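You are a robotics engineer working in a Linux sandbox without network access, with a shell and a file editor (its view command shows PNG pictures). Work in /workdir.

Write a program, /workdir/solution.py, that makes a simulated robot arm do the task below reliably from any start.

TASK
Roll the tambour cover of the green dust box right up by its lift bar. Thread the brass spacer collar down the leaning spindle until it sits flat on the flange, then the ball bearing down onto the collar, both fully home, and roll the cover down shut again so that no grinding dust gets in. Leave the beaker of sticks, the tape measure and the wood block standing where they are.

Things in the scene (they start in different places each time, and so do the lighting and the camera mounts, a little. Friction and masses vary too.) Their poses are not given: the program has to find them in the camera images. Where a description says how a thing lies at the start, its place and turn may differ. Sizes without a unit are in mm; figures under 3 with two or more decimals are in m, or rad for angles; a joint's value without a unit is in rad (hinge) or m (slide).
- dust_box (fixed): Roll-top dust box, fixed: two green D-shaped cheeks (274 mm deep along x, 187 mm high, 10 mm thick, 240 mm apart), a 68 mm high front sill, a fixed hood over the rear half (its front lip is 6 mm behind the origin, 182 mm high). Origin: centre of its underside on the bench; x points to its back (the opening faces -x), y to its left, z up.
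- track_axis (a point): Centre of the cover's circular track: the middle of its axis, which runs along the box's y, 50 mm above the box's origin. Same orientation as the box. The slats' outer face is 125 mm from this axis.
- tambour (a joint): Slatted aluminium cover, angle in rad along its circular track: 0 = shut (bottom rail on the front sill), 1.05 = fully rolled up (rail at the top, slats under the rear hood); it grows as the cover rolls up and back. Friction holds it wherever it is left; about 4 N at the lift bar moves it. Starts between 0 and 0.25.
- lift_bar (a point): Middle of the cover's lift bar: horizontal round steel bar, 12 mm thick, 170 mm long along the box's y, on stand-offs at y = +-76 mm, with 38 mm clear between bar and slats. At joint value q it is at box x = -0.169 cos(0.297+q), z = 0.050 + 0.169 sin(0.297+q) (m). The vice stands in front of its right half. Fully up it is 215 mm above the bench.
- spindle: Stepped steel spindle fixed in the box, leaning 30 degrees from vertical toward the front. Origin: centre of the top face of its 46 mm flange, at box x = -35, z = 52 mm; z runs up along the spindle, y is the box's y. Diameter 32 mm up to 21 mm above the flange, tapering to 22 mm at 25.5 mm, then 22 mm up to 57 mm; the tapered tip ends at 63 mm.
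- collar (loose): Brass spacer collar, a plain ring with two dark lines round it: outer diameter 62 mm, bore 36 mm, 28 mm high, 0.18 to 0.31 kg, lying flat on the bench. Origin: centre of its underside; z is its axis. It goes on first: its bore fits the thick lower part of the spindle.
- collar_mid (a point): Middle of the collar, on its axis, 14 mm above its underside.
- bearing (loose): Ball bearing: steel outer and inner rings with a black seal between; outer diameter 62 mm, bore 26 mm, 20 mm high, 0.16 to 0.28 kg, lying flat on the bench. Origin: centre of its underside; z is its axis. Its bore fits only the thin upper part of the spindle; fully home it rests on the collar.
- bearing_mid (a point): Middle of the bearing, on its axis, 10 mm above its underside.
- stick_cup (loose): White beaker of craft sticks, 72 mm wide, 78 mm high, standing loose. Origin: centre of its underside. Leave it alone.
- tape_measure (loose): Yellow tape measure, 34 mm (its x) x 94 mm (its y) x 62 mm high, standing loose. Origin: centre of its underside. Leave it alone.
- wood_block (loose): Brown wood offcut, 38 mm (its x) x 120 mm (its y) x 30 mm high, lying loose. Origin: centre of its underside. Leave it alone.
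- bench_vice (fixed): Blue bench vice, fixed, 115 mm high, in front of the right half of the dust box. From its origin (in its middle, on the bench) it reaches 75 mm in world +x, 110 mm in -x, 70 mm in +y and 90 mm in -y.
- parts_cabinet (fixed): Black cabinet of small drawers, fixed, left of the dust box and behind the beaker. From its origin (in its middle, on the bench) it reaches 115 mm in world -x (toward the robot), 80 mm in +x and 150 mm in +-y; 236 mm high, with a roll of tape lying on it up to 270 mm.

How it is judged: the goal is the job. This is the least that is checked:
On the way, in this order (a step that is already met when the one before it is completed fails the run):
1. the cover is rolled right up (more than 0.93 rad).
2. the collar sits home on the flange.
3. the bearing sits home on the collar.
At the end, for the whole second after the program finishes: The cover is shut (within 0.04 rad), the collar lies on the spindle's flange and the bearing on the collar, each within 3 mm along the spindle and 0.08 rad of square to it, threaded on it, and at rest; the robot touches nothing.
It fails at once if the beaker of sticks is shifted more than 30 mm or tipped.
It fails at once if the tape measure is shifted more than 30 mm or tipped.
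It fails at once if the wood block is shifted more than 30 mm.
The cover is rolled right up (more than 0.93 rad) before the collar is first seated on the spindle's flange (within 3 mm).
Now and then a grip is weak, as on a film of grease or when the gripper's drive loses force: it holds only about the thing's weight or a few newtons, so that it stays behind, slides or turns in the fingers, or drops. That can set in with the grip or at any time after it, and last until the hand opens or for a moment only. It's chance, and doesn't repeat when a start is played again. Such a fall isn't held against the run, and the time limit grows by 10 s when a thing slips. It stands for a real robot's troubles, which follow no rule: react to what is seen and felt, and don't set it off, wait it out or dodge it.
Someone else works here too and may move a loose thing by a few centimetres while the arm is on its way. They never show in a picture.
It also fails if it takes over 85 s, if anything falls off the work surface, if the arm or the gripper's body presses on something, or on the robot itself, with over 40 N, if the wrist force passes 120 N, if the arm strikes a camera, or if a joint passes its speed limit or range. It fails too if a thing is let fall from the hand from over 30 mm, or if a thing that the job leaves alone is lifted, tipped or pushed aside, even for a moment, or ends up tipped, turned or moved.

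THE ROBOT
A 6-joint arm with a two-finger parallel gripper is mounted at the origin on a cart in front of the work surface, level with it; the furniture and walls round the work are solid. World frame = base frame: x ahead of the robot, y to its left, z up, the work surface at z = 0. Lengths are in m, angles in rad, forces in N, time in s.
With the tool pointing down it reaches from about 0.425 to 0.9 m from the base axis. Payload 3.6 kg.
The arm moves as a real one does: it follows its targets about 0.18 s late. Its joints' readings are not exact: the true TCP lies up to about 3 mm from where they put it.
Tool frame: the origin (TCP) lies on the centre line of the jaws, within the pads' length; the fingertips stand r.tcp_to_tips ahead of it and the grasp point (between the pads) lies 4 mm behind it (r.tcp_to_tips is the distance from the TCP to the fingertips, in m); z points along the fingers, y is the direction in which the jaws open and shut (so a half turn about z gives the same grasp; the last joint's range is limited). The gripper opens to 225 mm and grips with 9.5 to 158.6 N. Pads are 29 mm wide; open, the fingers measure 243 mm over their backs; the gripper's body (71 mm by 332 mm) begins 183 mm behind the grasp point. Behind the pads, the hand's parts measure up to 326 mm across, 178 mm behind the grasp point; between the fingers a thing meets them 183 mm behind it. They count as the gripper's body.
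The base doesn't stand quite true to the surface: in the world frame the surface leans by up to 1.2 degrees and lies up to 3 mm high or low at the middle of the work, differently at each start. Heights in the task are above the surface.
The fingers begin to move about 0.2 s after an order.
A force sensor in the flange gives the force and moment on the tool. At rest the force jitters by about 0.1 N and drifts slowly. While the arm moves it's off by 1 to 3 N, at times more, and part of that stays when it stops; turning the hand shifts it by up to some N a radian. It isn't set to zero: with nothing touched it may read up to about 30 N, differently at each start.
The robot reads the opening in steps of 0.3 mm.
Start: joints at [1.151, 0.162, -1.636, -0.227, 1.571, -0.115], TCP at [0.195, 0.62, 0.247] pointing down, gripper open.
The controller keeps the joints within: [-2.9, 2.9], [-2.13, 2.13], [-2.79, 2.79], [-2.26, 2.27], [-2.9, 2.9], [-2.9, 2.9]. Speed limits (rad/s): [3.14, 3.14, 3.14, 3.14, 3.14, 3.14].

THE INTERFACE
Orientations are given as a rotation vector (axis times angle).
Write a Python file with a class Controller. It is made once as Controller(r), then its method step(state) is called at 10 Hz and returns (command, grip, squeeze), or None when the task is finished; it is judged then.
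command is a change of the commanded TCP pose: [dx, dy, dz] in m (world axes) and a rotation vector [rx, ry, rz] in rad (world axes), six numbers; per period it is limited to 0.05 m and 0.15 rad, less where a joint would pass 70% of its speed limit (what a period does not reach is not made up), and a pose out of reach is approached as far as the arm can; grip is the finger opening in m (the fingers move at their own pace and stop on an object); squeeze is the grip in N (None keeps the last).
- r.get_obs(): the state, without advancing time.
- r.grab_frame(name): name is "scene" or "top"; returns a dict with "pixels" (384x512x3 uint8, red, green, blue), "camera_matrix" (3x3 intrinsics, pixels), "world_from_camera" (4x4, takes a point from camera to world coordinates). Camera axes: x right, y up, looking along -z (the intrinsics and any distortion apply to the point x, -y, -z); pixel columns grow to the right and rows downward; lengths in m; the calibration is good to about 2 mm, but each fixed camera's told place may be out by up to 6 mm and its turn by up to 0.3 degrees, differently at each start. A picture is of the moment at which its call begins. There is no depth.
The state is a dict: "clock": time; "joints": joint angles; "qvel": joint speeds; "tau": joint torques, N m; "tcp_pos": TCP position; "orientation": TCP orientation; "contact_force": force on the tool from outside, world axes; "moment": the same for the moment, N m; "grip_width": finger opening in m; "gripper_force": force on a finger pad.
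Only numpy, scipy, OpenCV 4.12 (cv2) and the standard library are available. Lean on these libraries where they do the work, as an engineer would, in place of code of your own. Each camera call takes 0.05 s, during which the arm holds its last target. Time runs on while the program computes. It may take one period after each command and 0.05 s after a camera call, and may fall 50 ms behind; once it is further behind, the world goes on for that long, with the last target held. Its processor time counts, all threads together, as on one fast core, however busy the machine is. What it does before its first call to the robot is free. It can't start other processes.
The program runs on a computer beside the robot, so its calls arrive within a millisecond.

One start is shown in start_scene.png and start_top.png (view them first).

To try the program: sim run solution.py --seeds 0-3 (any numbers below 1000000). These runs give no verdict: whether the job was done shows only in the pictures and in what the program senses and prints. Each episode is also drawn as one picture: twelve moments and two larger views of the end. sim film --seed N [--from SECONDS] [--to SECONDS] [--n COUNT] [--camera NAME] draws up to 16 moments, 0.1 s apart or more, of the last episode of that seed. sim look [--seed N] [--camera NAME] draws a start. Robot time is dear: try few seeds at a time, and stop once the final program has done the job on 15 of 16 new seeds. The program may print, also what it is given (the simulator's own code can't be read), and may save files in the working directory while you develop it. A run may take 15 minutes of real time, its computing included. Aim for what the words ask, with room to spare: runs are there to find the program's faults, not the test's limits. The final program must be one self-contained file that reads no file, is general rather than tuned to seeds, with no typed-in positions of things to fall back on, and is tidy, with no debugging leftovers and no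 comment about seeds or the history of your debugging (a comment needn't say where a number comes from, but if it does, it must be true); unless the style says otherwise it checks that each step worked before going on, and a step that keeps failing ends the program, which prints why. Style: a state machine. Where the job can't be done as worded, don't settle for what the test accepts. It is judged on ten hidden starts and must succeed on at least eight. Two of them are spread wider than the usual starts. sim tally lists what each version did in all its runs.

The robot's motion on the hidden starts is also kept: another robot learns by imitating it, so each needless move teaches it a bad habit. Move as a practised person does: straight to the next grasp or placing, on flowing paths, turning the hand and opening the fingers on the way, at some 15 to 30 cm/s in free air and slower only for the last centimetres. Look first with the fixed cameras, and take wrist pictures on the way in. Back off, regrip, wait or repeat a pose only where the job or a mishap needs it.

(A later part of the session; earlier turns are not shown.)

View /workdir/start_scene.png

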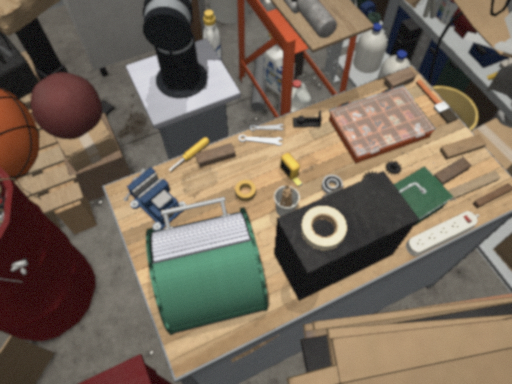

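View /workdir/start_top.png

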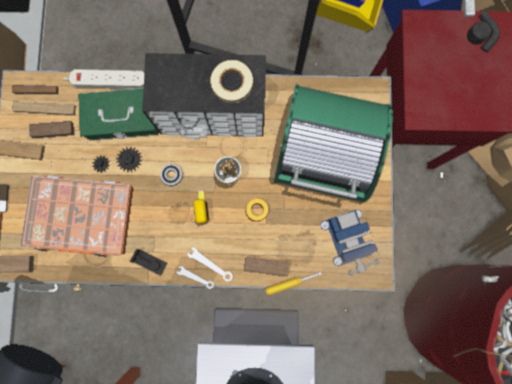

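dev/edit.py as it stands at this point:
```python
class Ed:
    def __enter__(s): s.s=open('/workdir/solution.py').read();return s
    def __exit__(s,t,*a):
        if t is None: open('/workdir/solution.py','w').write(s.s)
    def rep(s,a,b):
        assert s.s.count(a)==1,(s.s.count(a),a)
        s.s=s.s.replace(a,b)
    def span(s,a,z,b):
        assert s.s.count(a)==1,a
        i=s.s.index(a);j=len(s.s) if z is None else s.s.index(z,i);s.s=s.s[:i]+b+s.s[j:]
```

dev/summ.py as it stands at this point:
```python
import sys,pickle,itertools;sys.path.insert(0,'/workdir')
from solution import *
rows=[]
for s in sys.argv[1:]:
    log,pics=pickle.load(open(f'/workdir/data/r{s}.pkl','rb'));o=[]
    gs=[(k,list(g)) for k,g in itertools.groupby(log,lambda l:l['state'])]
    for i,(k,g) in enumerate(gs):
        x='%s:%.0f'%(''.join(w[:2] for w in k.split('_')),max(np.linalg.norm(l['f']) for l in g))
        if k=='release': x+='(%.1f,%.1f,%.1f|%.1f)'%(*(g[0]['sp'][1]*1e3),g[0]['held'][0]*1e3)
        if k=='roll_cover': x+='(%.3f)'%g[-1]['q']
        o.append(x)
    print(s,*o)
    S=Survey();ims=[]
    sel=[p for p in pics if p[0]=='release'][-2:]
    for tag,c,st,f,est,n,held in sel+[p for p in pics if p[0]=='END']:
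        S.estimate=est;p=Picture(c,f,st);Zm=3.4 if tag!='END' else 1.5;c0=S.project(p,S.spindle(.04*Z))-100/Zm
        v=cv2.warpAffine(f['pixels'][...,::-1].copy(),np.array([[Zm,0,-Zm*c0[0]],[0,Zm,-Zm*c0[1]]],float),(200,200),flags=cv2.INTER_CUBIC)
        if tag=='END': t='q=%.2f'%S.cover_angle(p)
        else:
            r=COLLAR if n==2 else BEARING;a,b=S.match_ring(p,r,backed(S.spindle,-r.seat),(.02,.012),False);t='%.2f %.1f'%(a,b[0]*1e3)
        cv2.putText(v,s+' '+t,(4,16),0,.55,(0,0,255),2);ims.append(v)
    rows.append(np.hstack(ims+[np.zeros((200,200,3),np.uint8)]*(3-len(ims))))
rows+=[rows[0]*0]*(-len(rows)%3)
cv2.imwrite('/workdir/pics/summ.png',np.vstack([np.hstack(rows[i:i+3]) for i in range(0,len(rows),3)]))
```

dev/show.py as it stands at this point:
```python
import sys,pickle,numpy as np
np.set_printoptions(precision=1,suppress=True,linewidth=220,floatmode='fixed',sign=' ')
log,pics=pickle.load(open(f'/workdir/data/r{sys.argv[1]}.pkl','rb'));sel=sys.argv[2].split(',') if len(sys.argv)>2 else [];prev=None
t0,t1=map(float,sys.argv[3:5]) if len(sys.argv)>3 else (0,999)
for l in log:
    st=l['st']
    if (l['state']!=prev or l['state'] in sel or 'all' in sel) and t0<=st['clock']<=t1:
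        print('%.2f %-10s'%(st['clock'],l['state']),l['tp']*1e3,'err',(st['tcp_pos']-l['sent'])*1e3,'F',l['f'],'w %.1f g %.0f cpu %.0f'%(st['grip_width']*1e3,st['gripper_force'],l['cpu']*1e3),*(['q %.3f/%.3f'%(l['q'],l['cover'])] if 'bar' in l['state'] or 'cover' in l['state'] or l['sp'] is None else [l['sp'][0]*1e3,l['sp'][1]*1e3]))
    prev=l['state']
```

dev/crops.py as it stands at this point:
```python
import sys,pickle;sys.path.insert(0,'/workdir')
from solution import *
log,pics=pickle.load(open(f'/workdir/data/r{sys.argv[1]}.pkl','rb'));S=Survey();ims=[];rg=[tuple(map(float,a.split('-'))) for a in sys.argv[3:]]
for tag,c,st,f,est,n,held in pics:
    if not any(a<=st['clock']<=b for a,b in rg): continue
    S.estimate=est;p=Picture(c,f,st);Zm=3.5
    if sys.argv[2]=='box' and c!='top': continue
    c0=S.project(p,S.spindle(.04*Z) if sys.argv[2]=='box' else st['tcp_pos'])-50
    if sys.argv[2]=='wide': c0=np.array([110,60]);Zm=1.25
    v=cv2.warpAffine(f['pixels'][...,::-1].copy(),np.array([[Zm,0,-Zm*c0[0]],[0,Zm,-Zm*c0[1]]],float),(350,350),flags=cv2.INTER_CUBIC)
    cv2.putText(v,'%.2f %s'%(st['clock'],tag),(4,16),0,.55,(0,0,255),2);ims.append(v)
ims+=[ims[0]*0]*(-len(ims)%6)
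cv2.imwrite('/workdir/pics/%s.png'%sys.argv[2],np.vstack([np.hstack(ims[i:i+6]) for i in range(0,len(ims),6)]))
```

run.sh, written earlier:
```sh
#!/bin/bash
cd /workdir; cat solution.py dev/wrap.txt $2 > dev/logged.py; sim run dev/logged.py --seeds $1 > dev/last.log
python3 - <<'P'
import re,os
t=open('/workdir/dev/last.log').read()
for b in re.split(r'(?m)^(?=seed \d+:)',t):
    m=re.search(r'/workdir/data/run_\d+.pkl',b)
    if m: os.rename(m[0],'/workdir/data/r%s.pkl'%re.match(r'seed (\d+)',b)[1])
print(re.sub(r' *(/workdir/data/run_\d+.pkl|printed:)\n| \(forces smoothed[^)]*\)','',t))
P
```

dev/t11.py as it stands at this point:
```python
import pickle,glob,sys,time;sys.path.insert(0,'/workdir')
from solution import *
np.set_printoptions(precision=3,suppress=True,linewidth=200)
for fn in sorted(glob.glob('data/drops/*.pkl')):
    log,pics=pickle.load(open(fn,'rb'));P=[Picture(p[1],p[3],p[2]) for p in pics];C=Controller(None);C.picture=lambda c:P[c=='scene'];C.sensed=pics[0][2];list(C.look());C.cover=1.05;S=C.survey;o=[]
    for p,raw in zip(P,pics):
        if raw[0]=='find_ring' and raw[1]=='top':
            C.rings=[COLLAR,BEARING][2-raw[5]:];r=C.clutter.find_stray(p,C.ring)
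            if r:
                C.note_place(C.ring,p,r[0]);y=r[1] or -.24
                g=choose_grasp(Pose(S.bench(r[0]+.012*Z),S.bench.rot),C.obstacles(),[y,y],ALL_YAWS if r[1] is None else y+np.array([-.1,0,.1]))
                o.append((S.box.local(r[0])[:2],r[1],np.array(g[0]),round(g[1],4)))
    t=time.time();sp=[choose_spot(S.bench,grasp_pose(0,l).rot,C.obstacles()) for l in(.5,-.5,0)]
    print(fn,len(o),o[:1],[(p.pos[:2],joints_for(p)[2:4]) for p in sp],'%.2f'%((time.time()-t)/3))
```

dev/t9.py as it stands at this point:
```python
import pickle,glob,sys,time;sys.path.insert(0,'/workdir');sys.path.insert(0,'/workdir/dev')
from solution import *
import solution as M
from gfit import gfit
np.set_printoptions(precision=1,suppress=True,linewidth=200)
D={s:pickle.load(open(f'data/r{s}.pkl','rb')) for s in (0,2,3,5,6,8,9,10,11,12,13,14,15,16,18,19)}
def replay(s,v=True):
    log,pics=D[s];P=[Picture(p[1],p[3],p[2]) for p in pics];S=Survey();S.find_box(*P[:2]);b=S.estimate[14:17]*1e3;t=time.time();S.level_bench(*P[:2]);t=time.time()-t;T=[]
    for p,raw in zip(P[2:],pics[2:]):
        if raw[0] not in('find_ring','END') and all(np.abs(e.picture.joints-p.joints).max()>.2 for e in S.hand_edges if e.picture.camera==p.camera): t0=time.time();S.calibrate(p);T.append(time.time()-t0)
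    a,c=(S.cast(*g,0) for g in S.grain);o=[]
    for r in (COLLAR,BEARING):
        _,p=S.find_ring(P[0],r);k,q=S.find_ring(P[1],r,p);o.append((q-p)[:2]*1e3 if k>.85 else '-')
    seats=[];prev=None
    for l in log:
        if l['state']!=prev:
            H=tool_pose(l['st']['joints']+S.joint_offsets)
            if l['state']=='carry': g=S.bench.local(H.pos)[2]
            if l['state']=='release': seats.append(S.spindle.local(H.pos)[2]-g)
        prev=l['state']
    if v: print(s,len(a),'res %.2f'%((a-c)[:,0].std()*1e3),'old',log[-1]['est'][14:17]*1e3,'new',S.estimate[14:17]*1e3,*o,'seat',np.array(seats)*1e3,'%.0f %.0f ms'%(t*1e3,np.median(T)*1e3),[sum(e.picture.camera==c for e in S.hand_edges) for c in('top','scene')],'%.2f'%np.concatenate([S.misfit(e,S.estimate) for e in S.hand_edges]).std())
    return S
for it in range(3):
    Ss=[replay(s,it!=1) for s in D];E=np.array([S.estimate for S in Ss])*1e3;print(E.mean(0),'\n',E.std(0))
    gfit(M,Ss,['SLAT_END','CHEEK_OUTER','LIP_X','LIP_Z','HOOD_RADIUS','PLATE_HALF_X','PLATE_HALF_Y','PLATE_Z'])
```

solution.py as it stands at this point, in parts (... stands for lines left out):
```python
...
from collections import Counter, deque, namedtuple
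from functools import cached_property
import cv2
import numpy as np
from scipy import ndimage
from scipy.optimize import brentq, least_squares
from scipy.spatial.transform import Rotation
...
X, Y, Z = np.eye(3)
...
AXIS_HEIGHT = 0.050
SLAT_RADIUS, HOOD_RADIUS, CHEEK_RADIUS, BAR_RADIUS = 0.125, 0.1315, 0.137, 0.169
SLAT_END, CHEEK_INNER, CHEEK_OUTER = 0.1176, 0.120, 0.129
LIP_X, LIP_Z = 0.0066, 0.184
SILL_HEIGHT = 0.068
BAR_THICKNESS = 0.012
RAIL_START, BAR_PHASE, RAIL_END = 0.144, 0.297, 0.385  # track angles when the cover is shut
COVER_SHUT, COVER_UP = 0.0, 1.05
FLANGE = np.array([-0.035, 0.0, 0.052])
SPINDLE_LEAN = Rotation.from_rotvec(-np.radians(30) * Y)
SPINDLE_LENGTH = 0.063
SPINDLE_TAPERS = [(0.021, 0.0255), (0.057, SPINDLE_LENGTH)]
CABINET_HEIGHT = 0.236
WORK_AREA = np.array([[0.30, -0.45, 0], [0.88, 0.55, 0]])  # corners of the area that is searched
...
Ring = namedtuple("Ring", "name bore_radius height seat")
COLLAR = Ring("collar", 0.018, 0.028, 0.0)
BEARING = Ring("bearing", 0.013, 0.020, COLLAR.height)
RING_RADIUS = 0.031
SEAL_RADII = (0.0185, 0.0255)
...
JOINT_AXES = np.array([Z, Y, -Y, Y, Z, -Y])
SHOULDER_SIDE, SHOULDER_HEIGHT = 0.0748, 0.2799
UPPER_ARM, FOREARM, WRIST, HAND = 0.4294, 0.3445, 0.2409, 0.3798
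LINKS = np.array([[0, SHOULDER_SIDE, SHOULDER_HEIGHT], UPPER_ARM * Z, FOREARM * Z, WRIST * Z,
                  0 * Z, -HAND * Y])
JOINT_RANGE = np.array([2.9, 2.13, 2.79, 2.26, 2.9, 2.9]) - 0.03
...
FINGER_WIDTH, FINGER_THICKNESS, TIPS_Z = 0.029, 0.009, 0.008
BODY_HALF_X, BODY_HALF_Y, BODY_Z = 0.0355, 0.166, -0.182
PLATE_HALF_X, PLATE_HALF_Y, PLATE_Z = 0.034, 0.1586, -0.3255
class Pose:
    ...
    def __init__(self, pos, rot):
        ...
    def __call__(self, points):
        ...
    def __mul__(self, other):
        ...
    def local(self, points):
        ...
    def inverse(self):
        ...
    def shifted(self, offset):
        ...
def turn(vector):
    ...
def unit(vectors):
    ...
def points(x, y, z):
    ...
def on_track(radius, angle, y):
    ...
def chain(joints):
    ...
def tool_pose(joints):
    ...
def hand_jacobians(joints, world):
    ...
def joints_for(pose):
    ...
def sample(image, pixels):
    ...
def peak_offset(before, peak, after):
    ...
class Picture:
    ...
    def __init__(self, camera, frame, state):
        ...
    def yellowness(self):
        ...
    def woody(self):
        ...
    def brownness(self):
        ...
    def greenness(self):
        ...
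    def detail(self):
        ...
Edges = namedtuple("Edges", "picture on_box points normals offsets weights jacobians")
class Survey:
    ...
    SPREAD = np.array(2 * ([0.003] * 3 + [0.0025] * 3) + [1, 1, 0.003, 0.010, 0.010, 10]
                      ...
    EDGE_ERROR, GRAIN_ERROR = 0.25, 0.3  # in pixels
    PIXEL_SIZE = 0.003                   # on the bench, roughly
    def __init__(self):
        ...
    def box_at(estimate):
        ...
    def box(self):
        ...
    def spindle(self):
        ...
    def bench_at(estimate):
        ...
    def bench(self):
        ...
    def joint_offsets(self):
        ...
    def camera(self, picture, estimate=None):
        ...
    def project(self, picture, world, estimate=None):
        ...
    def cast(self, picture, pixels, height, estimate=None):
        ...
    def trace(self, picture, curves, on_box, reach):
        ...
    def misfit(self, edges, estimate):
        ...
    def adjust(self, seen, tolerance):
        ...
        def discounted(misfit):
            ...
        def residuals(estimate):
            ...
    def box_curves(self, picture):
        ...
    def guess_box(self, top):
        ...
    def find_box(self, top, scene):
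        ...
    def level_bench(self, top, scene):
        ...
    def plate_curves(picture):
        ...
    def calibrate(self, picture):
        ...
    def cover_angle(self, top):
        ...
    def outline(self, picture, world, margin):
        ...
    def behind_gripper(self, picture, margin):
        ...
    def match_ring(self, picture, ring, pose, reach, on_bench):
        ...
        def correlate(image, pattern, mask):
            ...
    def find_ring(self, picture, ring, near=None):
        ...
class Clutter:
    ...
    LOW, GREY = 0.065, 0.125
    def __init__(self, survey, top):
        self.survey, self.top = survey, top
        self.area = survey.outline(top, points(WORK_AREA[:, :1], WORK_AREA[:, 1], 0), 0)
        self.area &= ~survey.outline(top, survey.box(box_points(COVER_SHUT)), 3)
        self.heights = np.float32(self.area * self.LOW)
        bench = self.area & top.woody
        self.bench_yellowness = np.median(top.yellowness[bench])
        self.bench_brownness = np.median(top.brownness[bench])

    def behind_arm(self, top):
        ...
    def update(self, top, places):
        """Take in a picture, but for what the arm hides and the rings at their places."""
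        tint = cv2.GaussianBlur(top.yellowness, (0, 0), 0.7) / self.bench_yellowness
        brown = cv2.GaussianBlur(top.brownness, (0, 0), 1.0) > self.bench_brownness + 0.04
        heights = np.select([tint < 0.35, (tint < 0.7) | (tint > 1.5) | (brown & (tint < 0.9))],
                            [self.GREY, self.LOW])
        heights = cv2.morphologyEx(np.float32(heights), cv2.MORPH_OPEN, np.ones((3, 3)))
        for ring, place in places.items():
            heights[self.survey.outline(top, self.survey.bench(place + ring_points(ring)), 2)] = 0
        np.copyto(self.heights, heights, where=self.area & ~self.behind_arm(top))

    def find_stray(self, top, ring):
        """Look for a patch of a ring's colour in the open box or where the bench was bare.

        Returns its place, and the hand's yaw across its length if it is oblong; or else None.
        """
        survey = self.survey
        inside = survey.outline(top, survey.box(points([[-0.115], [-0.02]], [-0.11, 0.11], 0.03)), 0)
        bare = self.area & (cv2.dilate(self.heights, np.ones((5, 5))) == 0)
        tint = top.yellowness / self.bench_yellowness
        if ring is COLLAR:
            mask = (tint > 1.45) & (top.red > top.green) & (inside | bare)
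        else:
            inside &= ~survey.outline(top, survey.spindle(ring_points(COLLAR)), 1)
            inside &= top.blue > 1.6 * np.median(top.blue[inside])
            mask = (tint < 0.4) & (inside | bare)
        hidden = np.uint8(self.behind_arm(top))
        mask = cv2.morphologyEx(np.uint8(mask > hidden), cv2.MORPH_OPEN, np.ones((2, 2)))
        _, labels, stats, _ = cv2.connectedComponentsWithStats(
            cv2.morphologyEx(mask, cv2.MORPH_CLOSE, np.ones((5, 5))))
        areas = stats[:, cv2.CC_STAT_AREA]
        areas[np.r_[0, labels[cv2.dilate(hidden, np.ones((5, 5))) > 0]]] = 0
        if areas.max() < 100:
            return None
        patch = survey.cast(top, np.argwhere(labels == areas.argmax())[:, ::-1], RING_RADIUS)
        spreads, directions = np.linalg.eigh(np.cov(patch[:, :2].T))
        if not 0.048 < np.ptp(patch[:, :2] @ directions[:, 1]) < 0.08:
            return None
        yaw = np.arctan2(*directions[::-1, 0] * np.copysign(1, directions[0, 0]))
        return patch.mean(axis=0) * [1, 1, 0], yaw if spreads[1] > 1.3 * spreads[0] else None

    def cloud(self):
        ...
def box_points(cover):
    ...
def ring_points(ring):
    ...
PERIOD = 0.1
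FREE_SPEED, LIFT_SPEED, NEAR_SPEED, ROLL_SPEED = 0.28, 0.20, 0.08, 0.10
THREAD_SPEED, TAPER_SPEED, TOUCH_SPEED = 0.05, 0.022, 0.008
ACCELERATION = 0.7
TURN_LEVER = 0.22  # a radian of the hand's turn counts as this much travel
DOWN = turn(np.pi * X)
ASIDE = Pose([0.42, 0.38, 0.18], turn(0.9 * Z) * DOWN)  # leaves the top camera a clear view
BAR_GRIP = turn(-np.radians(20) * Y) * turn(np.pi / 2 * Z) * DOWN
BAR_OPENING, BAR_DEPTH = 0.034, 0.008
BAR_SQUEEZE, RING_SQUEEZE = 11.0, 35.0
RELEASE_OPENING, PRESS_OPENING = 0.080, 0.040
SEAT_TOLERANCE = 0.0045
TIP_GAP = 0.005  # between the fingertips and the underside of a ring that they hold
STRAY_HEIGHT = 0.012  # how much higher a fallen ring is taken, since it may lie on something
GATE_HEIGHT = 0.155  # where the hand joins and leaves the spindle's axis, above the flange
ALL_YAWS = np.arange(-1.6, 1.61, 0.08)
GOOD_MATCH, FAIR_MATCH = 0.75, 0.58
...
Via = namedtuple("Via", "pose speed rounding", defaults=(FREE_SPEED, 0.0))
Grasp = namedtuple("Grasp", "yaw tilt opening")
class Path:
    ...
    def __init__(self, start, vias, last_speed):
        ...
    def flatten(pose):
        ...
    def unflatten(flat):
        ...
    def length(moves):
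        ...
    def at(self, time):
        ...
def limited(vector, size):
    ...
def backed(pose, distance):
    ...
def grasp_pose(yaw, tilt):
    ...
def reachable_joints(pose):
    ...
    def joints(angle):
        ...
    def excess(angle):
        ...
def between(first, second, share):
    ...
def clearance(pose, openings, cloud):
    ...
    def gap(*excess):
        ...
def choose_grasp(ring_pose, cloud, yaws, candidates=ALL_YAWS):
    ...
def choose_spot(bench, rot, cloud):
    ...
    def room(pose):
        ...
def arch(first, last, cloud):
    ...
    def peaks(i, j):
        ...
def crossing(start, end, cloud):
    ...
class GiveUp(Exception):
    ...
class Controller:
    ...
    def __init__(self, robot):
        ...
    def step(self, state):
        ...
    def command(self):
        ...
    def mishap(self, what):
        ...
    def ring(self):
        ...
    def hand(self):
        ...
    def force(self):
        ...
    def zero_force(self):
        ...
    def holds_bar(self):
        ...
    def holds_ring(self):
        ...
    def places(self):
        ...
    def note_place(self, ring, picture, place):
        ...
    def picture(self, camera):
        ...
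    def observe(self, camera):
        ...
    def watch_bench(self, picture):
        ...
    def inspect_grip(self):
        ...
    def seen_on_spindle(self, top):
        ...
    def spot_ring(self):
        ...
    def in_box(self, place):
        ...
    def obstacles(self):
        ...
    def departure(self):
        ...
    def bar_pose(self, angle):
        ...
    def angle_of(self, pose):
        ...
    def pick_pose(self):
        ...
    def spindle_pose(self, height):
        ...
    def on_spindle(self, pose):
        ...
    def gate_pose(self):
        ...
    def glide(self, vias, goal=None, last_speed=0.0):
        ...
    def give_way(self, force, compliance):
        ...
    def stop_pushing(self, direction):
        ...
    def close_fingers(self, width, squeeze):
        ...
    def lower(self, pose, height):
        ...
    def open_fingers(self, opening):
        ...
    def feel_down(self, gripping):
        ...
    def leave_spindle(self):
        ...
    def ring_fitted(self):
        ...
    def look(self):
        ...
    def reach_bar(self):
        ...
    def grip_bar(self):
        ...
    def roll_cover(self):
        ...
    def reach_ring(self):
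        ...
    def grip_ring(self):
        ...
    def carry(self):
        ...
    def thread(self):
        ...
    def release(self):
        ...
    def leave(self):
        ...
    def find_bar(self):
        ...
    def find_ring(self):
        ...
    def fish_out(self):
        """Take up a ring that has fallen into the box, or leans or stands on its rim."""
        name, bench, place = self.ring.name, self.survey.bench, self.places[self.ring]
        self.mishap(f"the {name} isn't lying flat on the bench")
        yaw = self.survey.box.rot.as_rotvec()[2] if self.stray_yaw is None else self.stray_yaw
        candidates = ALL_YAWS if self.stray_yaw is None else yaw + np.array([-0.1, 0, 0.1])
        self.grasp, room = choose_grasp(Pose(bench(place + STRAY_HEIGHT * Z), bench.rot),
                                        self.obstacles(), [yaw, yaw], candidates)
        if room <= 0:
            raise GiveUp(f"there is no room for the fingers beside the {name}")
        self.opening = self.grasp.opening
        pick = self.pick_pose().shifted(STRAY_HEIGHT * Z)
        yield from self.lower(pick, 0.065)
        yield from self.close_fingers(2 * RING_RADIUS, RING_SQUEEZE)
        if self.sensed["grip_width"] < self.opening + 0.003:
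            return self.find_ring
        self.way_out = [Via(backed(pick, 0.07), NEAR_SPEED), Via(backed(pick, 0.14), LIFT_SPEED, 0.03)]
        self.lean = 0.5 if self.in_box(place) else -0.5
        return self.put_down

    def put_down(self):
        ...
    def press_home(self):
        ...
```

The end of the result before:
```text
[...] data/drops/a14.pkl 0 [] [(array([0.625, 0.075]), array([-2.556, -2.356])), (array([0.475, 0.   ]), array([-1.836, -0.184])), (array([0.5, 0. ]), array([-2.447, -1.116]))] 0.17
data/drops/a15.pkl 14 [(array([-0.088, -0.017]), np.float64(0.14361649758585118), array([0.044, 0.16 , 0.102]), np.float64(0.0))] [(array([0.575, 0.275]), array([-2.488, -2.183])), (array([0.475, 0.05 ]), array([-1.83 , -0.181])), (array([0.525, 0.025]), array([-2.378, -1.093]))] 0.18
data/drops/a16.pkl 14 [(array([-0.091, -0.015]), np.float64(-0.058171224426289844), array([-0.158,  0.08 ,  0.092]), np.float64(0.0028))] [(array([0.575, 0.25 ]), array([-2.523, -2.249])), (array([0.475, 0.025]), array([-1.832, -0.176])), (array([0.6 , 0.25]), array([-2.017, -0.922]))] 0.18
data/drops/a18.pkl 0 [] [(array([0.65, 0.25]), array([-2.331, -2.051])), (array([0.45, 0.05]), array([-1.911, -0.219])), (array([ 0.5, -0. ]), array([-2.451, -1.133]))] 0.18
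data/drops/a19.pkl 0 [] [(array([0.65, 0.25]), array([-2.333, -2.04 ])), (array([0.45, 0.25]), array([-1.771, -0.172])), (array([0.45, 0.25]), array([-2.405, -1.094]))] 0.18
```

```bash
cd /workdir; cat > dev/e7.py <<'E'
from edit import Ed
with Ed() as e:
    e.rep("""        self.area &= ~survey.outline(top, survey.box(box_points(COVER_SHUT)), 3)
        self.heights = np.float32(self.area * self.LOW)
""","""        self.box = survey.outline(top, survey.box(box_points(COVER_SHUT)), 3)
        self.heights = np.float32(self.area & ~self.box) * self.LOW
""")
    e.rep("where=self.area & ~self.behind_arm(top)","where=self.area & ~self.box & ~self.behind_arm(top)")
    e.rep("""np.ones((5, 5))) == 0)
""","""np.ones((5, 5))) == 0)
        bare &= ~survey.outline(top, survey.box(box_points(COVER_UP)), 0)
""")
    e.rep("yaw + np.array([-0.1, 0, 0.1])","yaw + np.linspace(-0.4, 0.4, 17)")
E
(cd dev; python3 e7.py); sed -i 's/np.array(\[-.1,0,.1\])/np.linspace(-.4,.4,17)/' dev/t11.py; python3 dev/t11.py | cut -c1-150
python3 - <<'E'
s=open('/workdir/dev/drop.txt').read()
i=s.index("        import os");j=s.index("    n,kind,v")
s=s[:i]+"""        T=s._pics[0][3]['world_from_camera'];cs=eval(open('/workdir/dev/cases').read());cam=_pk.load(open('/workdir/data/cams.pkl','rb'))
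        s._k=cs[min(cs,key=lambda k:np.abs(cam[k]-T).max())];s._n=0;print('case',s._k)
"""+s[j:]
open('/workdir/dev/drop.txt','w').write(s)
import pickle
pickle.dump({k:pickle.load(open(f'/workdir/data/s{k}.pkl','rb'))['top'][0]['world_from_camera'] for k in range(24)},open('/workdir/data/cams.pkl','wb'))
E
echo "{12:(2,'z',.03),13:(1,'z',.1),15:(1,'y',.1),16:(2,'h',.14),17:(1,'h',.10),14:(1,'z',.08)}" > dev/cases; time dev/run.sh 12-17 dev/drop.txt;  python3 dev/summ.py 12 13 14 15 16 17
```

```text
data/drops/a12.pkl 0 [] [(array([0.6, 0.3]), array([-2.387, -2.069])), (array([0.45, 0.1 ]), array([-1.89 , -0.205])), (array([0.5, 0. ]), array([-2.4
data/drops/a13.pkl 14 [(array([-0.165,  0.008]), np.float64(-0.3208214085957777), array([-0.271,  0.   ,  0.102]), np.float64(0.0169))] [(array([0.575
data/drops/a14.pkl 0 [] [(array([0.625, 0.075]), array([-2.556, -2.356])), (array([0.475, 0.   ]), array([-1.836, -0.184])), (array([0.5, 0. ]), array
data/drops/a15.pkl 14 [(array([-0.088, -0.017]), np.float64(0.14361649758585118), array([-0.256,  0.08 ,  0.102]), np.float64(0.0058))] [(array([0.575
data/drops/a16.pkl 14 [(array([-0.091, -0.015]), np.float64(-0.058171224426289844), array([-0.258,  0.08 ,  0.102]), np.float64(0.0051))] [(array([0.5
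data/drops/a18.pkl 0 [] [(array([0.65, 0.25]), array([-2.331, -2.051])), (array([0.45, 0.05]), array([-1.911, -0.219])), (array([ 0.5, -0. ]), array([
data/drops/a19.pkl 0 [] [(array([0.65, 0.25]), array([-2.333, -2.04 ])), (array([0.45, 0.25]), array([-1.771, -0.172])), (array([0.45, 0.25]), array([
seed 12: ran (42.48 s, 0.12 s of it while the program computed)
  peaks: {'wrist_N': 32.29, 'joint_speed': 0.5}
    case (2, 'z', 0.03)
    INJECT drop at 11.7
    12.0 s: the collar slipped from the fingers
    Done: the collar and the bearing are home and the cover is shut.
    pics 41 wall 40 of 99
seed 13: ran (44.73 s, 0.13 s of it while the program computed)
  peaks: {'wrist_N': 34.21, 'joint_speed': 0.54}; upsets: ['collar was moved 32 mm at 2.4 s']
    case (1, 'z', 0.1)
    8.5 s: the collar was moved
    INJECT drop at 23.0
    23.3 s: the bearing slipped from the fingers
    Done: the collar and the bearing are home and the cover is shut.
    pics 44 wall 54 of 119
seed 14: ran (41.53 s, 0.13 s of it while the program computed)
  peaks: {'wrist_N': 31.41, 'joint_speed': 0.54}
    case (1, 'z', 0.08)
    INJECT drop at 22.2
    22.5 s: the bearing slipped from the fingers
    Done: the collar and the bearing are home and the cover is shut.
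    pics 42 wall 42 of 98
seed 15: stopped at 48.53 s: the force at the wrist passed 120 N (48.53 s, 0.08 s of it while the program computed)
  peaks: {'wrist_N': 124.54, 'joint_speed': 0.52}
    case (1, 'y', 0.1)
    INJECT drop at 23.6
    23.9 s: the bearing slipped from the fingers
    27.8 s: the bearing isn't lying flat on the bench
    41.5 s: the bearing isn't lying flat on the bench
seed 16: ran (33.09 s, 0.14 s of it while the program computed)
  peaks: {'wrist_N': 49.72, 'joint_speed': 0.55}; upsets: ['collar was moved 20 mm at 2.6 s']
    case (2, 'h', 0.14)
    8.0 s: the collar was moved
    INJECT drop at 13.5
    13.8 s: the collar slipped from the fingers
    18.0 s: the collar isn't lying flat on the bench
    31.6 s: the collar isn't lying flat on the bench
    Stopped: there is no room for the fingers beside the collar.
    pics 29 wall 38 of 81
seed 17: ran (59.39 s, 0.14 s of it while the program computed)
  peaks: {'wrist_N': 32.08, 'joint_speed': 0.59}
    case (1, 'h', 0.1)
    INJECT drop at 24.6
    25.0 s: the bearing slipped from the fingers
    29.3 s: the bearing isn't lying flat on the bench
    Done: the collar and the bearing are home and the cover is shut.
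    pics 45 wall 35 of 110
seed 12 drawn, picture: /workdir/pics/film_52_12.png
seed 13 drawn, picture: /workdir/pics/film_52_13.png
seed 14 drawn, picture: /workdir/pics/film_52_14.png
seed 15 drawn, picture: /workdir/pics/film_52_15.png
seed 16 drawn, picture: /workdir/pics/film_52_16.png
seed 17 drawn, picture: /workdir/pics/film_52_17.png
6 run

12 reba:3 grba:32 roco:31(1.030) reri:9 grri:3 ca:6 firi:4 reri:3 grri:2 ca:7 th:2 re:23(1.3,0.4,3.6|1.4) reri:7 grri:3 ca:10 th:2 re:21(1.3,-0.3,30.4|0.9) reba:7 grba:5 roco:26(-0.034) le:3
13 reba:3 grba:28 roco:34(1.019) reri:9 grri:2 ca:7 th:1 re:27(0.8,0.4,0.8|-2.9) reri:9 grri:2 ca:7 firi:7 reri:3 grri:3 ca:9 th:18 re:11(-2.4,-0.1,28.6|-1.6) reba:3 grba:5 roco:28(-0.029) le:3
14 reba:2 grba:29 roco:32(1.044) reri:7 grri:1 ca:7 th:2 re:12(0.6,0.3,1.4|0.9) reri:4 grri:3 ca:7 firi:4 reri:3 grri:1 ca:7 th:1 re:16(0.5,0.3,29.8|-0.2) reba:5 grba:3 roco:25(-0.033) le:4
15 reba:3 grba:8 roco:31(1.041) reri:8 grri:2 ca:7 th:3 re:22(1.1,0.2,2.6|-0.9) reri:7 grri:2 ca:7 firi:5 fiou:3 pudo:40 firi:34 fiou:5 pudo:65
16 reba:3 grba:35 roco:32(1.029) reri:9 grri:1 ca:6 firi:5 fiou:7 pudo:22 firi:50 fiou:1
17 reba:5 grba:30 roco:30(1.016) reri:9 grri:2 ca:6 th:2 re:15(0.8,0.3,1.5|0.7) reri:4 grri:2 ca:8 th:1 firi:5 fiou:3 pudo:4 firi:17 reri:5 grri:5 ca:6 th:1 re:26(0.8,0.4,29.0|-0.4) reba:9 grba:3 roco:27(-0.035) le:4

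real	4m5.781s
user	0m0.075s
sys	0m0.000s
```

```bash
cd /workdir; python3 dev/show.py 15 all 34.5 38.5| cut -c1-112;python3 dev/show.py 15 all 46.6 50| cut -c1-112; python3 dev/show.py 16 all 26 28.5| cut -c1-112; python3 dev/show.py 17 | cut -c1-18 | xargs; python3 dev/crops.py 16 wide 17-18 27-33; sim film --seed 15 --from 33 --to 48.5 --n 12 --camera scene
sed -i 's/(0,2,3,5,6,8,9,10,11,12,13,14,15,16,18,19)/(0,2,3,5,6,8,9,10,11,12,13,14,17,16,18,19)/; s/it!=1/it==2/; s/if l\[.state.\]==.release.:/if l["state"]=="release":/' dev/t9.py; OMP_NUM_THREADS=1 python3 dev/t9.py
```

View /workdir/pics/wide.png

```text
34.53 put_down   [ 621.4 -127.1   46.8] err [ -3.2   2.2 -24.9] F [ 9.2 -2.6 -5.8] w 61.5 g 35 cpu 0 [-57.6  -0.
34.63 put_down   [ 621.3 -127.3   54.8] err [ -3.1   2.2 -25.8] F [ 7.0 -2.2 -3.9] w 61.5 g 35 cpu 0 [-53.6  -0.
34.73 put_down   [ 621.3 -127.4   62.8] err [ -3.0   2.3 -26.1] F [ 7.5 -2.5 -4.7] w 61.5 g 35 cpu 1 [-49.6  -0.
34.83 put_down   [ 621.2 -127.5   70.8] err [ -2.9   2.5 -26.4] F [ 9.7 -2.1 -7.8] w 61.5 g 35 cpu 1 [-45.6  -0.
34.93 put_down   [ 621.2 -127.6   78.8] err [ -2.9   2.6 -26.6] F [ 11.2  -1.6 -10.8] w 61.5 g 35 cpu 0 [-41.6  
35.03 put_down   [ 621.1 -127.8   86.8] err [ -3.9   3.1 -28.2] F [  3.5   0.0 -10.4] w 61.5 g 35 cpu 1 [-37.6  
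35.13 put_down   [ 621.1 -127.9   96.5] err [ -4.4   3.6 -30.8] F [ 11.6  -0.6 -21.4] w 61.5 g 35 cpu 1 [-32.8  
35.23 put_down   [ 620.9 -128.2  112.8] err [ -6.9   4.6 -42.0] F [ -1.5  -1.3 -12.5] w 61.2 g 34 cpu 1 [-24.6  
35.33 put_down   [ 620.8 -128.5  132.7] err [ -4.8   4.3 -50.2] F [-18.6   1.5  35.5] w 46.0 g 0 cpu 2 [-14.6  -
35.43 put_down   [ 620.7 -128.8  152.7] err [ -3.0   4.1 -55.3] F [-5.3  2.6 18.1] w 42.4 g 0 cpu 0 [ -4.6  -0.0
35.53 put_down   [ 620.6 -128.9  171.8] err [ -2.6   4.1 -57.5] F [ 0.8  0.8 -0.1] w 42.1 g 0 cpu 1 [   4.9    0
35.63 put_down   [ 620.6 -128.8  184.8] err [ -2.1   3.8 -51.6] F [-0.4  0.1  0.1] w 42.1 g 0 cpu 0 [  11.4    0
35.73 put_down   [ 619.2 -122.2  192.2] err [ -0.2  -2.9 -40.0] F [-0.5 -1.4  0.6] w 42.1 g 0 cpu 1 [  12.2    6
35.83 put_down   [ 615.6 -106.1  195.6] err [  3.3 -19.0 -27.5] F [ 0.3 -0.1  1.3] w 42.1 g 0 cpu 0 [   6.8   20
35.93 put_down   [610.5 -82.8 195.5] err [  7.3 -40.2 -15.9] F [-1.3 -0.8 -1.3] w 42.1 g 0 cpu 0 [ -3.5  41.5 15
36.03 put_down   [604.5 -55.6 193.2] err [ 13.2 -58.4  -2.1] F [ 1.2 -1.0  1.7] w 42.1 g 0 cpu 0 [-16.5  65.5 16
36.13 put_down   [598.5 -28.4 190.6] err [ 15.4 -68.3   3.9] F [ 0.4  1.3  0.3] w 42.1 g 0 cpu 1 [-29.8  89.7 16
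36.23 put_down   [592.5  -1.2 188.1] err [ 16.6 -72.5   6.3] F [-0.7  0.6  0.2] w 42.1 g 0 cpu 0 [-43.0 113.8 17
36.33 put_down   [ 586.5   26.1  185.6] err [ 17.3 -73.4   7.1] F [-0.0 -1.7  0.6] w 42.1 g 0 cpu 0 [-56.2 138.0
36.43 put_down   [ 580.6   53.3  183.0] err [ 17.8 -72.5   7.2] F [ 0.5  1.2  0.1] w 42.1 g 0 cpu 0 [-69.4 162.2
36.53 put_down   [ 574.6   80.5  180.5] err [ 18.0 -72.1   7.1] F [-0.3  0.5 -1.9] w 42.1 g 0 cpu 0 [-82.6 186.3
36.63 put_down   [ 568.6  107.8  178.0] err [ 18.1 -72.1   7.0] F [-0.4  0.7  0.5] w 42.1 g 0 cpu 0 [-95.8 210.5
36.73 put_down   [ 562.6  135.0  175.4] err [ 18.1 -72.1   6.9] F [ 0.2  0.5 -0.3] w 42.1 g 0 cpu 0 [-109.0  234
36.83 put_down   [ 556.6  162.1  171.5] err [ 18.1 -71.9   8.4] F [-0.6  0.1 -0.9] w 42.1 g 0 cpu 0 [-122.8  258
36.93 put_down   [ 550.9  188.1  163.0] err [ 18.6 -70.6  17.3] F [ 0.2 -0.7  1.0] w 42.1 g 0 cpu 0 [-138.4  281
37.03 put_down   [ 545.6  212.1  149.6] err [ 18.4 -67.3  28.2] F [-0.3  0.2  0.9] w 42.1 g 0 cpu 0 [-155.6  302
37.13 put_down   [ 541.0  233.3  132.1] err [ 17.6 -62.0  39.5] F [-0.1  1.9  0.6] w 42.1 g 0 cpu 2 [-173.7  321
37.23 put_down   [ 537.3  251.9  111.5] err [ 16.1 -55.3  49.6] F [ 0.1  0.3 -1.0] w 42.1 g 0 cpu 0 [-191.8  337
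37.33 put_down   [ 536.8  267.4   89.4] err [ 11.9 -47.5  56.9] F [-0.3 -1.2  1.3] w 42.1 g 0 cpu 0 [-207.3  352
37.43 put_down   [ 541.4  274.6   70.4] err [  3.5 -34.1  57.7] F [ 0.6  0.6  0.5] w 42.1 g 0 cpu 0 [-214.9  360
37.53 put_down   [ 548.2  274.9   57.4] err [ -5.5 -17.1  50.5] F [ 0.3  1.2 -1.5] w 42.1 g 0 cpu 0 [-216.0  362
37.63 put_down   [ 551.8  274.9   50.8] err [-8.4 -5.7 37.3] F [-0.2  0.2  0.2] w 42.1 g 0 cpu 2 [-216.3  363.3 
37.73 put_down   [ 553.2  274.9   48.2] err [-9.4 -2.2 21.5] F [-0.2 -0.7 -2.2] w 42.1 g 0 cpu 1 [-216.4  363.7 
37.83 put_down   [ 554.3  274.9   46.3] err [-7.7 -0.9 12.1] F [ 0.7 -1.1 -0.3] w 42.1 g 0 cpu 0 [-216.5  364.0 
37.93 put_down   [ 555.3  274.9   44.3] err [-6.2  0.5  8.3] F [ 0.3 -0.6  1.4] w 42.1 g 0 cpu 2 [-216.6  364.3 
38.03 put_down   [ 556.4  274.9   42.4] err [-5.0  1.7  7.1] F [ 0.1 -0.6  1.4] w 42.1 g 0 cpu 0 [-216.7  364.6 
38.13 put_down   [ 557.4  274.9   40.5] err [-4.4  2.3  6.5] F [-0.6 -0.2  2.1] w 42.1 g 0 cpu 0 [-216.8  364.9 
38.23 put_down   [ 558.5  274.9   38.5] err [-3.8  1.9  6.2] F [-0.3 -0.6  2.6] w 42.1 g 0 cpu 0 [-216.9  365.1 
38.33 put_down   [ 559.6  274.9   36.6] err [-3.3  1.2  5.9] F [-0.6 -0.8  2.3] w 42.1 g 0 cpu 2 [-217.1  365.4 
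38.43 put_down   [ 560.6  274.9   34.7] err [-3.0  0.7  5.8] F [-0.6 -0.9  1.9] w 42.1 g 0 cpu 1 [-217.2  365.7 
46.63 fish_out   [ 617.7 -134.1   22.8] err [-0.1 -0.6  6.0] F [-0.5 -0.3  1.6] w 101.9 g 0 cpu 0 [-70.8  -8.3  
46.73 fish_out   [ 617.7 -134.1   21.7] err [-0.1 -0.6  5.0] F [-0.3 -0.5  1.8] w 101.9 g 0 cpu 1 [-71.3  -8.3  
46.83 fish_out   [ 617.7 -134.1   20.5] err [-0.1 -0.6  4.2] F [-0.6 -1.0  1.5] w 101.9 g 0 cpu 1 [-71.9  -8.3  
46.93 fish_out   [ 617.7 -134.0   19.4] err [-0.1 -0.6  3.8] F [-0.5 -0.7  2.3] w 101.9 g 0 cpu 0 [-72.5  -8.3  
47.03 fish_out   [ 617.7 -134.0   19.2] err [-0.0 -0.3  2.7] F [-0.2 -1.1  2.2] w 101.9 g 0 cpu 0 [-72.6  -8.3  
47.13 fish_out   [ 617.7 -134.0   19.2] err [ 0.0 -0.0  1.6] F [-0.5 -0.7  1.6] w 101.9 g 0 cpu 0 [-72.6  -8.3  
47.23 fish_out   [ 617.7 -134.0   19.2] err [ 0.1  0.1  1.0] F [-1.0 -0.6  1.4] w 101.9 g 0 cpu 1 [-72.6  -8.3  
47.33 fish_out   [ 617.7 -134.0   19.2] err [ 0.1  0.2  0.7] F [-0.8 -0.4  2.1] w 101.9 g 0 cpu 0 [-72.6  -8.3  
47.43 fish_out   [ 617.7 -134.0   19.2] err [ 0.1  0.2  0.6] F [-0.8 -0.4  1.9] w 93.6 g 0 cpu 0 [-72.6  -8.3  -
47.53 fish_out   [ 617.7 -134.0   19.2] err [ 0.1  0.2  0.6] F [-0.8 -0.2  1.8] w 80.9 g 0 cpu 1 [-72.6  -8.3  -
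47.63 fish_out   [ 617.7 -134.0   19.2] err [ 0.5  1.6  0.5] F [ 1.7  4.9  0.7] w 67.3 g 2 cpu 1 [-72.6  -8.3  -
47.73 fish_out   [ 617.7 -134.0   19.2] err [ 0.4  1.6  0.4] F [ 3.7 -1.6 -2.1] w 62.0 g 35 cpu 0 [-72.6  -8.3  
47.83 put_down   [ 617.7 -134.1   23.1] err [ 0.5  1.7 -3.6] F [ 3.9 -1.6 -1.8] w 62.0 g 35 cpu 165 [-70.6  -8.3
47.93 put_down   [ 617.7 -134.2   30.7] err [  0.5   1.8 -11.1] F [ 4.1 -1.6 -1.9] w 62.0 g 35 cpu 0 [-66.8  -8.
48.03 put_down   [ 617.6 -134.4   38.7] err [  0.4   2.0 -19.0] F [16.9 -5.9 -9.6] w 62.0 g 35 cpu 0 [-62.8  -8.
48.13 put_down   [ 617.6 -134.5   46.7] err [  0.0   2.2 -23.6] F [ 39.3 -16.5 -30.3] w 62.0 g 35 cpu 1 [-58.8  
48.23 put_down   [ 617.5 -134.6   54.7] err [ -3.0   2.9 -28.1] F [ 36.2 -18.7 -51.1] w 62.0 g 35 cpu 1 [-54.8  
48.33 put_down   [ 617.5 -134.7   62.7] err [ -6.7   4.0 -32.0] F [ 25.3 -16.3 -57.7] w 62.0 g 35 cpu 0 [-50.8  
26.04 put_down   [597.9 -93.1 199.9] err [  9.1 -45.2  -9.3] F [-1.3 -1.2 -3.0] w 42.1 g 0 cpu 1 [ -9.4  50.2 15
26.14 put_down   [592.7 -65.6 199.8] err [ 14.1 -61.1  -0.6] F [ 0.8 -0.6  2.3] w 42.1 g 0 cpu 0 [-19.0  75.8 16
26.24 put_down   [587.4 -38.1 198.3] err [ 14.4 -68.6   2.2] F [ 1.2 -1.3  0.9] w 42.1 g 0 cpu 0 [-29.4 101.4 16
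26.34 put_down   [582.1 -10.8 195.4] err [ 15.4 -71.4   6.1] F [ 1.0  1.6 -1.1] w 42.1 g 0 cpu 1 [-40.4 126.9 17
26.44 put_down   [ 576.9   16.4  191.0] err [ 15.9 -71.9   9.9] F [-1.3  1.6  0.8] w 42.1 g 0 cpu 0 [-52.1 152.3
26.54 put_down   [ 571.7   43.3  185.3] err [ 16.0 -71.7  13.6] F [-0.1 -0.3 -0.6] w 42.1 g 0 cpu 0 [-64.5 177.4
26.64 put_down   [ 566.6   69.9  178.3] err [ 16.1 -71.2  17.1] F [-0.1  0.9 -0.8] w 42.1 g 0 cpu 1 [-77.3 202.3
26.74 put_down   [ 561.5   96.0  169.5] err [ 16.0 -70.2  21.3] F [ 1.3 -1.0 -1.2] w 42.1 g 0 cpu 0 [-90.8 226.7
26.84 put_down   [ 556.6  121.5  159.0] err [ 16.7 -68.9  28.8] F [-0.2 -0.1  2.3] w 42.1 g 0 cpu 0 [-105.0  250
26.94 put_down   [ 551.9  146.2  146.7] err [ 16.7 -67.1  34.0] F [-1.3 -1.0  0.2] w 42.1 g 0 cpu 1 [-119.8  273
27.04 put_down   [ 547.2  170.2  133.2] err [ 16.6 -65.1  38.0] F [ 0.6  0.4 -1.1] w 42.1 g 0 cpu 1 [-135.1  296
27.14 put_down   [ 542.6  194.2  119.5] err [ 16.7 -63.8  40.3] F [ 0.1 -0.1  0.4] w 42.1 g 0 cpu 2 [-150.3  318
27.24 put_down   [ 538.6  217.9  105.2] err [ 16.2 -62.7  42.0] F [-0.2 -1.3 -0.2] w 42.1 g 0 cpu 2 [-165.4  341
27.34 put_down   [ 537.3  238.0   89.0] err [ 13.1 -58.4  44.7] F [-1.4  0.8  0.5] w 42.1 g 0 cpu 1 [-178.3  360
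27.44 put_down   [ 540.3  248.7   73.7] err [  6.1 -45.1  46.0] F [ 0.5  0.3 -1.1] w 42.1 g 0 cpu 1 [-185.5  372
27.54 put_down   [ 546.9  250.1   60.4] err [ -3.0 -24.9  44.4] F [ 0.6  1.8  0.2] w 42.1 g 0 cpu 0 [-186.8  374
27.64 put_down   [ 551.3  250.1   52.2] err [-8.1 -9.8 36.9] F [ 0.4  1.7  0.6] w 42.1 g 0 cpu 2 [-187.1  376.0 
27.74 put_down   [ 553.0  250.1   49.2] err [-9.8 -3.6 23.5] F [-0.6 -1.8 -1.2] w 42.1 g 0 cpu 0 [-187.3  376.4 
27.84 put_down   [ 554.1  250.1   47.2] err [-7.4 -1.0 14.4] F [ 1.0 -1.2 -1.4] w 42.1 g 0 cpu 0 [-187.3  376.7 
27.94 put_down   [ 555.1  250.1   45.3] err [-5.6  0.2  9.9] F [ 0.2 -0.3  0.7] w 42.1 g 0 cpu 0 [-187.4  376.9 
28.04 put_down   [ 556.2  250.1   43.4] err [-4.4  1.3  8.2] F [-0.1  0.1  1.0] w 42.1 g 0 cpu 0 [-187.5  377.2 
28.14 put_down   [ 557.2  250.1   41.4] err [-3.9  2.0  7.2] F [ 0.4 -1.1  0.6] w 42.1 g 0 cpu 0 [-187.6  377.5 
28.24 put_down   [ 558.3  250.1   39.5] err [-3.6  1.8  6.5] F [ 0.0 -0.5  0.9] w 42.1 g 0 cpu 1 [-187.6  377.7 
28.34 put_down   [ 559.3  250.1   37.6] err [-3.2  1.1  6.1] F [ 0.5 -0.5  1.8] w 42.1 g 0 cpu 0 [-187.7  378.0 
28.44 put_down   [ 560.4  250.1   35.6] err [-2.9  0.5  5.9] F [-0.5 -0.1  1.4] w 42.1 g 0 cpu 1 [-187.8  378.2 
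0.00 reach_bar [ 4.34 grip_bar [ 5.34 roll_cover [ 8.24 reach_ring [ 11.04 grip_ring [ 11.74 carry [ 14.19 thread [ 16.94 release [ 17.34 reach_ring [ 21.09 grip_ring [ 21.79 carry [ 24.84 thread [ 24.99 find_ring [ 29.29 fish_out [ 35.79 put_down [ 41.09 find_ring [ 42.54 reach_ring [ 44.39 grip_ring [ 45.09 carry [ 48.14 thread [ 50.19 release [ 50.59 reach_bar [ 53.34 grip_bar [ 53.94 roll_cover [ 57.24 leave [
picture: /workdir/pics/part_1_15.png
[  -0.7   -1.7   -0.2    0.4   -0.     0.1   -1.2   -0.6   -0.8   -0.4    0.1   -0.   707.8 -168.8   -0.2    3.8   -1.5 -240.8    1.5   -3.5    0.5    1.8    0.8   10.8   -1.5] 
 [ 2.9  1.7  2.3  2.1  1.3  1.4  2.2  1.5  2.   2.   1.9  1.3  8.5 13.6  2.3  8.2  9.1 66.4  1.3  0.7  1.1  1.2  1.1  0.5  3.4]
{'SLAT_END': (117.66, 0.08), 'CHEEK_OUTER': (129.1, 0.1), 'LIP_X': (6.93, 0.45), 'LIP_Z': (184.6, 0.61), 'HOOD_RADIUS': (132.09, 0.48), 'PLATE_HALF_X': (34.04, 0.02), 'PLATE_HALF_Y': (158.59, 0.05), 'PLATE_Z': (-326.3, 0.27)}
[  -0.6   -1.6    0.5    0.6    0.3   -0.    -1.1   -0.5   -0.2   -0.5    0.2   -0.1  707.1 -168.6   -0.5    4.2   -0.4 -241.     1.6   -3.4    0.7    2.3    0.8   11.2   -1.6] 
 [ 2.9  1.7  2.4  2.1  1.3  1.4  2.2  1.5  1.9  2.   1.9  1.3  8.5 13.6  2.3  8.2  9.1 66.4  1.3  0.7  1.1  1.3  1.   0.5  3.3]
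{'SLAT_END': (117.67, 0.08), 'CHEEK_OUTER': (129.12, 0.1), 'LIP_X': (7.0, 0.45), 'LIP_Z': (184.66, 0.61), 'HOOD_RADIUS': (132.17, 0.48), 'PLATE_HALF_X': (34.05, 0.02), 'PLATE_HALF_Y': (158.58, 0.05), 'PLATE_Z': (-326.39, 0.27)}
0 25 res 0.48 old [-1.   7.9  0.5] new [ 0.1 11.4  3.2] - [-0.2 -0.5] seat [ 0.1 28.4] 96 52 ms [9, 5] 0.24
2 19 res 0.49 old [-3.9 10.1 -4. ] new [-2.9 15.8 -1.9] [-0.9  0. ] [-0.  -0.2] seat [28.8] 77 49 ms [9, 7] 0.22
3 27 res 0.51 old [ -2.4   4.7 -18.3] new [ -1.6   3.2 -17.1] - [-0.   0.2] seat [-0.9 27.7] 81 49 ms [8, 8] 0.24
5 27 res 0.46 old [-6.7 12.6  0. ] new [-5.2 16.4  2.7] - [-0.5 -0.2] seat [ 0.3 28.2] 94 54 ms [7, 5] 0.23
6 32 res 0.46 old [-1.   0.6  6.8] new [ 0.2  3.9 10.7] [ 0.3 -0.4] [-0.2 -0.4] seat [-0.2 28.1] 97 50 ms [7, 6] 0.21
8 27 res 0.29 old [-3.8 -1.9  4.1] new [-2.   0.6  6.4] [-0.2 -0.4] [-0.4 -0.1] seat [ 0.8 28.4] 81 45 ms [8, 8] 0.21
9 19 res 0.43 old [-2.3 -6.9  7.4] new [-1.3 -7.2 11.2] [ 0.5 -0.2] [-0.3  0.4] seat [-0.1 27.9] 91 49 ms [7, 7] 0.26
10 22 res 0.21 old [-2.9  6.9 11.5] new [-1.9 10.2 13.6] [ 0.  -0.7] [ 0.3 -0.2] seat [ 0.9 28.3] 82 53 ms [7, 6] 0.23
11 22 res 0.55 old [-4.7 -5.9 -6.5] new [-1.7 -3.7 -7.1] - [ 0.1 -0.1] seat [-0.1 28.3] 82 47 ms [8, 6] 0.27
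12 13 res 0.28 old [  5.   -6.3 -12.1] new [  4.6  -6.1 -10.9] [-0.5 -0.6] [-0.1 -0.5] seat [ 3.  29.4] 75 48 ms [9, 10] 0.26
13 36 res 0.49 old [-0.4  4.8  9.3] new [-0.8  5.7 10.6] [-0.5 -0.9] [ 0.2 -0.3] seat [ 0.3 27.7] 85 47 ms [8, 8] 0.25
14 25 res 0.41 old [ 2.4 -7.2 -7.4] new [ 2.2 -6.3 -6. ] [-1.8  0.6] [0.3 0.5] seat [ 0.9 29.2] 82 45 ms [8, 12] 0.23
17 29 res 0.58 old [-1.5 15.1 -4.9] new [-1.8 15.7 -3.5] [-1.  -0.2] [-0.4 -0.9] seat [ 0.4 28.5] 93 43 ms [7, 9] 0.29
16 27 res 0.74 old [ 3.1 -5.8  1.7] new [ 2.9 -5.2  2.7] [-0.1  0.2] [0.  0.3] seat [] 80 48 ms [7, 5] 0.22
18 21 res 0.34 old [  0.3  -0.4 -15.6] new [  1.6   2.7 -11.9] [-1.3  0.9] [-0.7  0.4] seat [28.1] 81 50 ms [8, 8] 0.20
19 24 res 0.27 old [-4.4  7.1 -7.1] new [-0.5 11.7 -8.4] [ 0.4 -1.3] [-0.6 -1.3] seat [ 0.7 29. ] 92 46 ms [8, 8] 0.25
[  -0.5   -1.6    0.6    0.6    0.4   -0.    -1.1   -0.5   -0.1   -0.5    0.2   -0.1  707.  -168.6   -0.5    4.3   -0.4 -241.     1.6   -3.4    0.7    2.3    0.8   11.2   -1.6] 
 [ 2.9  1.8  2.4  2.1  1.3  1.4  2.2  1.5  1.9  2.   1.9  1.3  8.5 13.6  2.3  8.2  9.1 66.3  1.3  0.7  1.1  1.3  1.1  0.5  3.3]
{'SLAT_END': (117.68, 0.08), 'CHEEK_OUTER': (129.12, 0.1), 'LIP_X': (7.02, 0.45), 'LIP_Z': (184.67, 0.61), 'HOOD_RADIUS': (132.19, 0.48), 'PLATE_HALF_X': (34.05, 0.02), 'PLATE_HALF_Y': (158.58, 0.05), 'PLATE_Z': (-326.41, 0.27)}
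```

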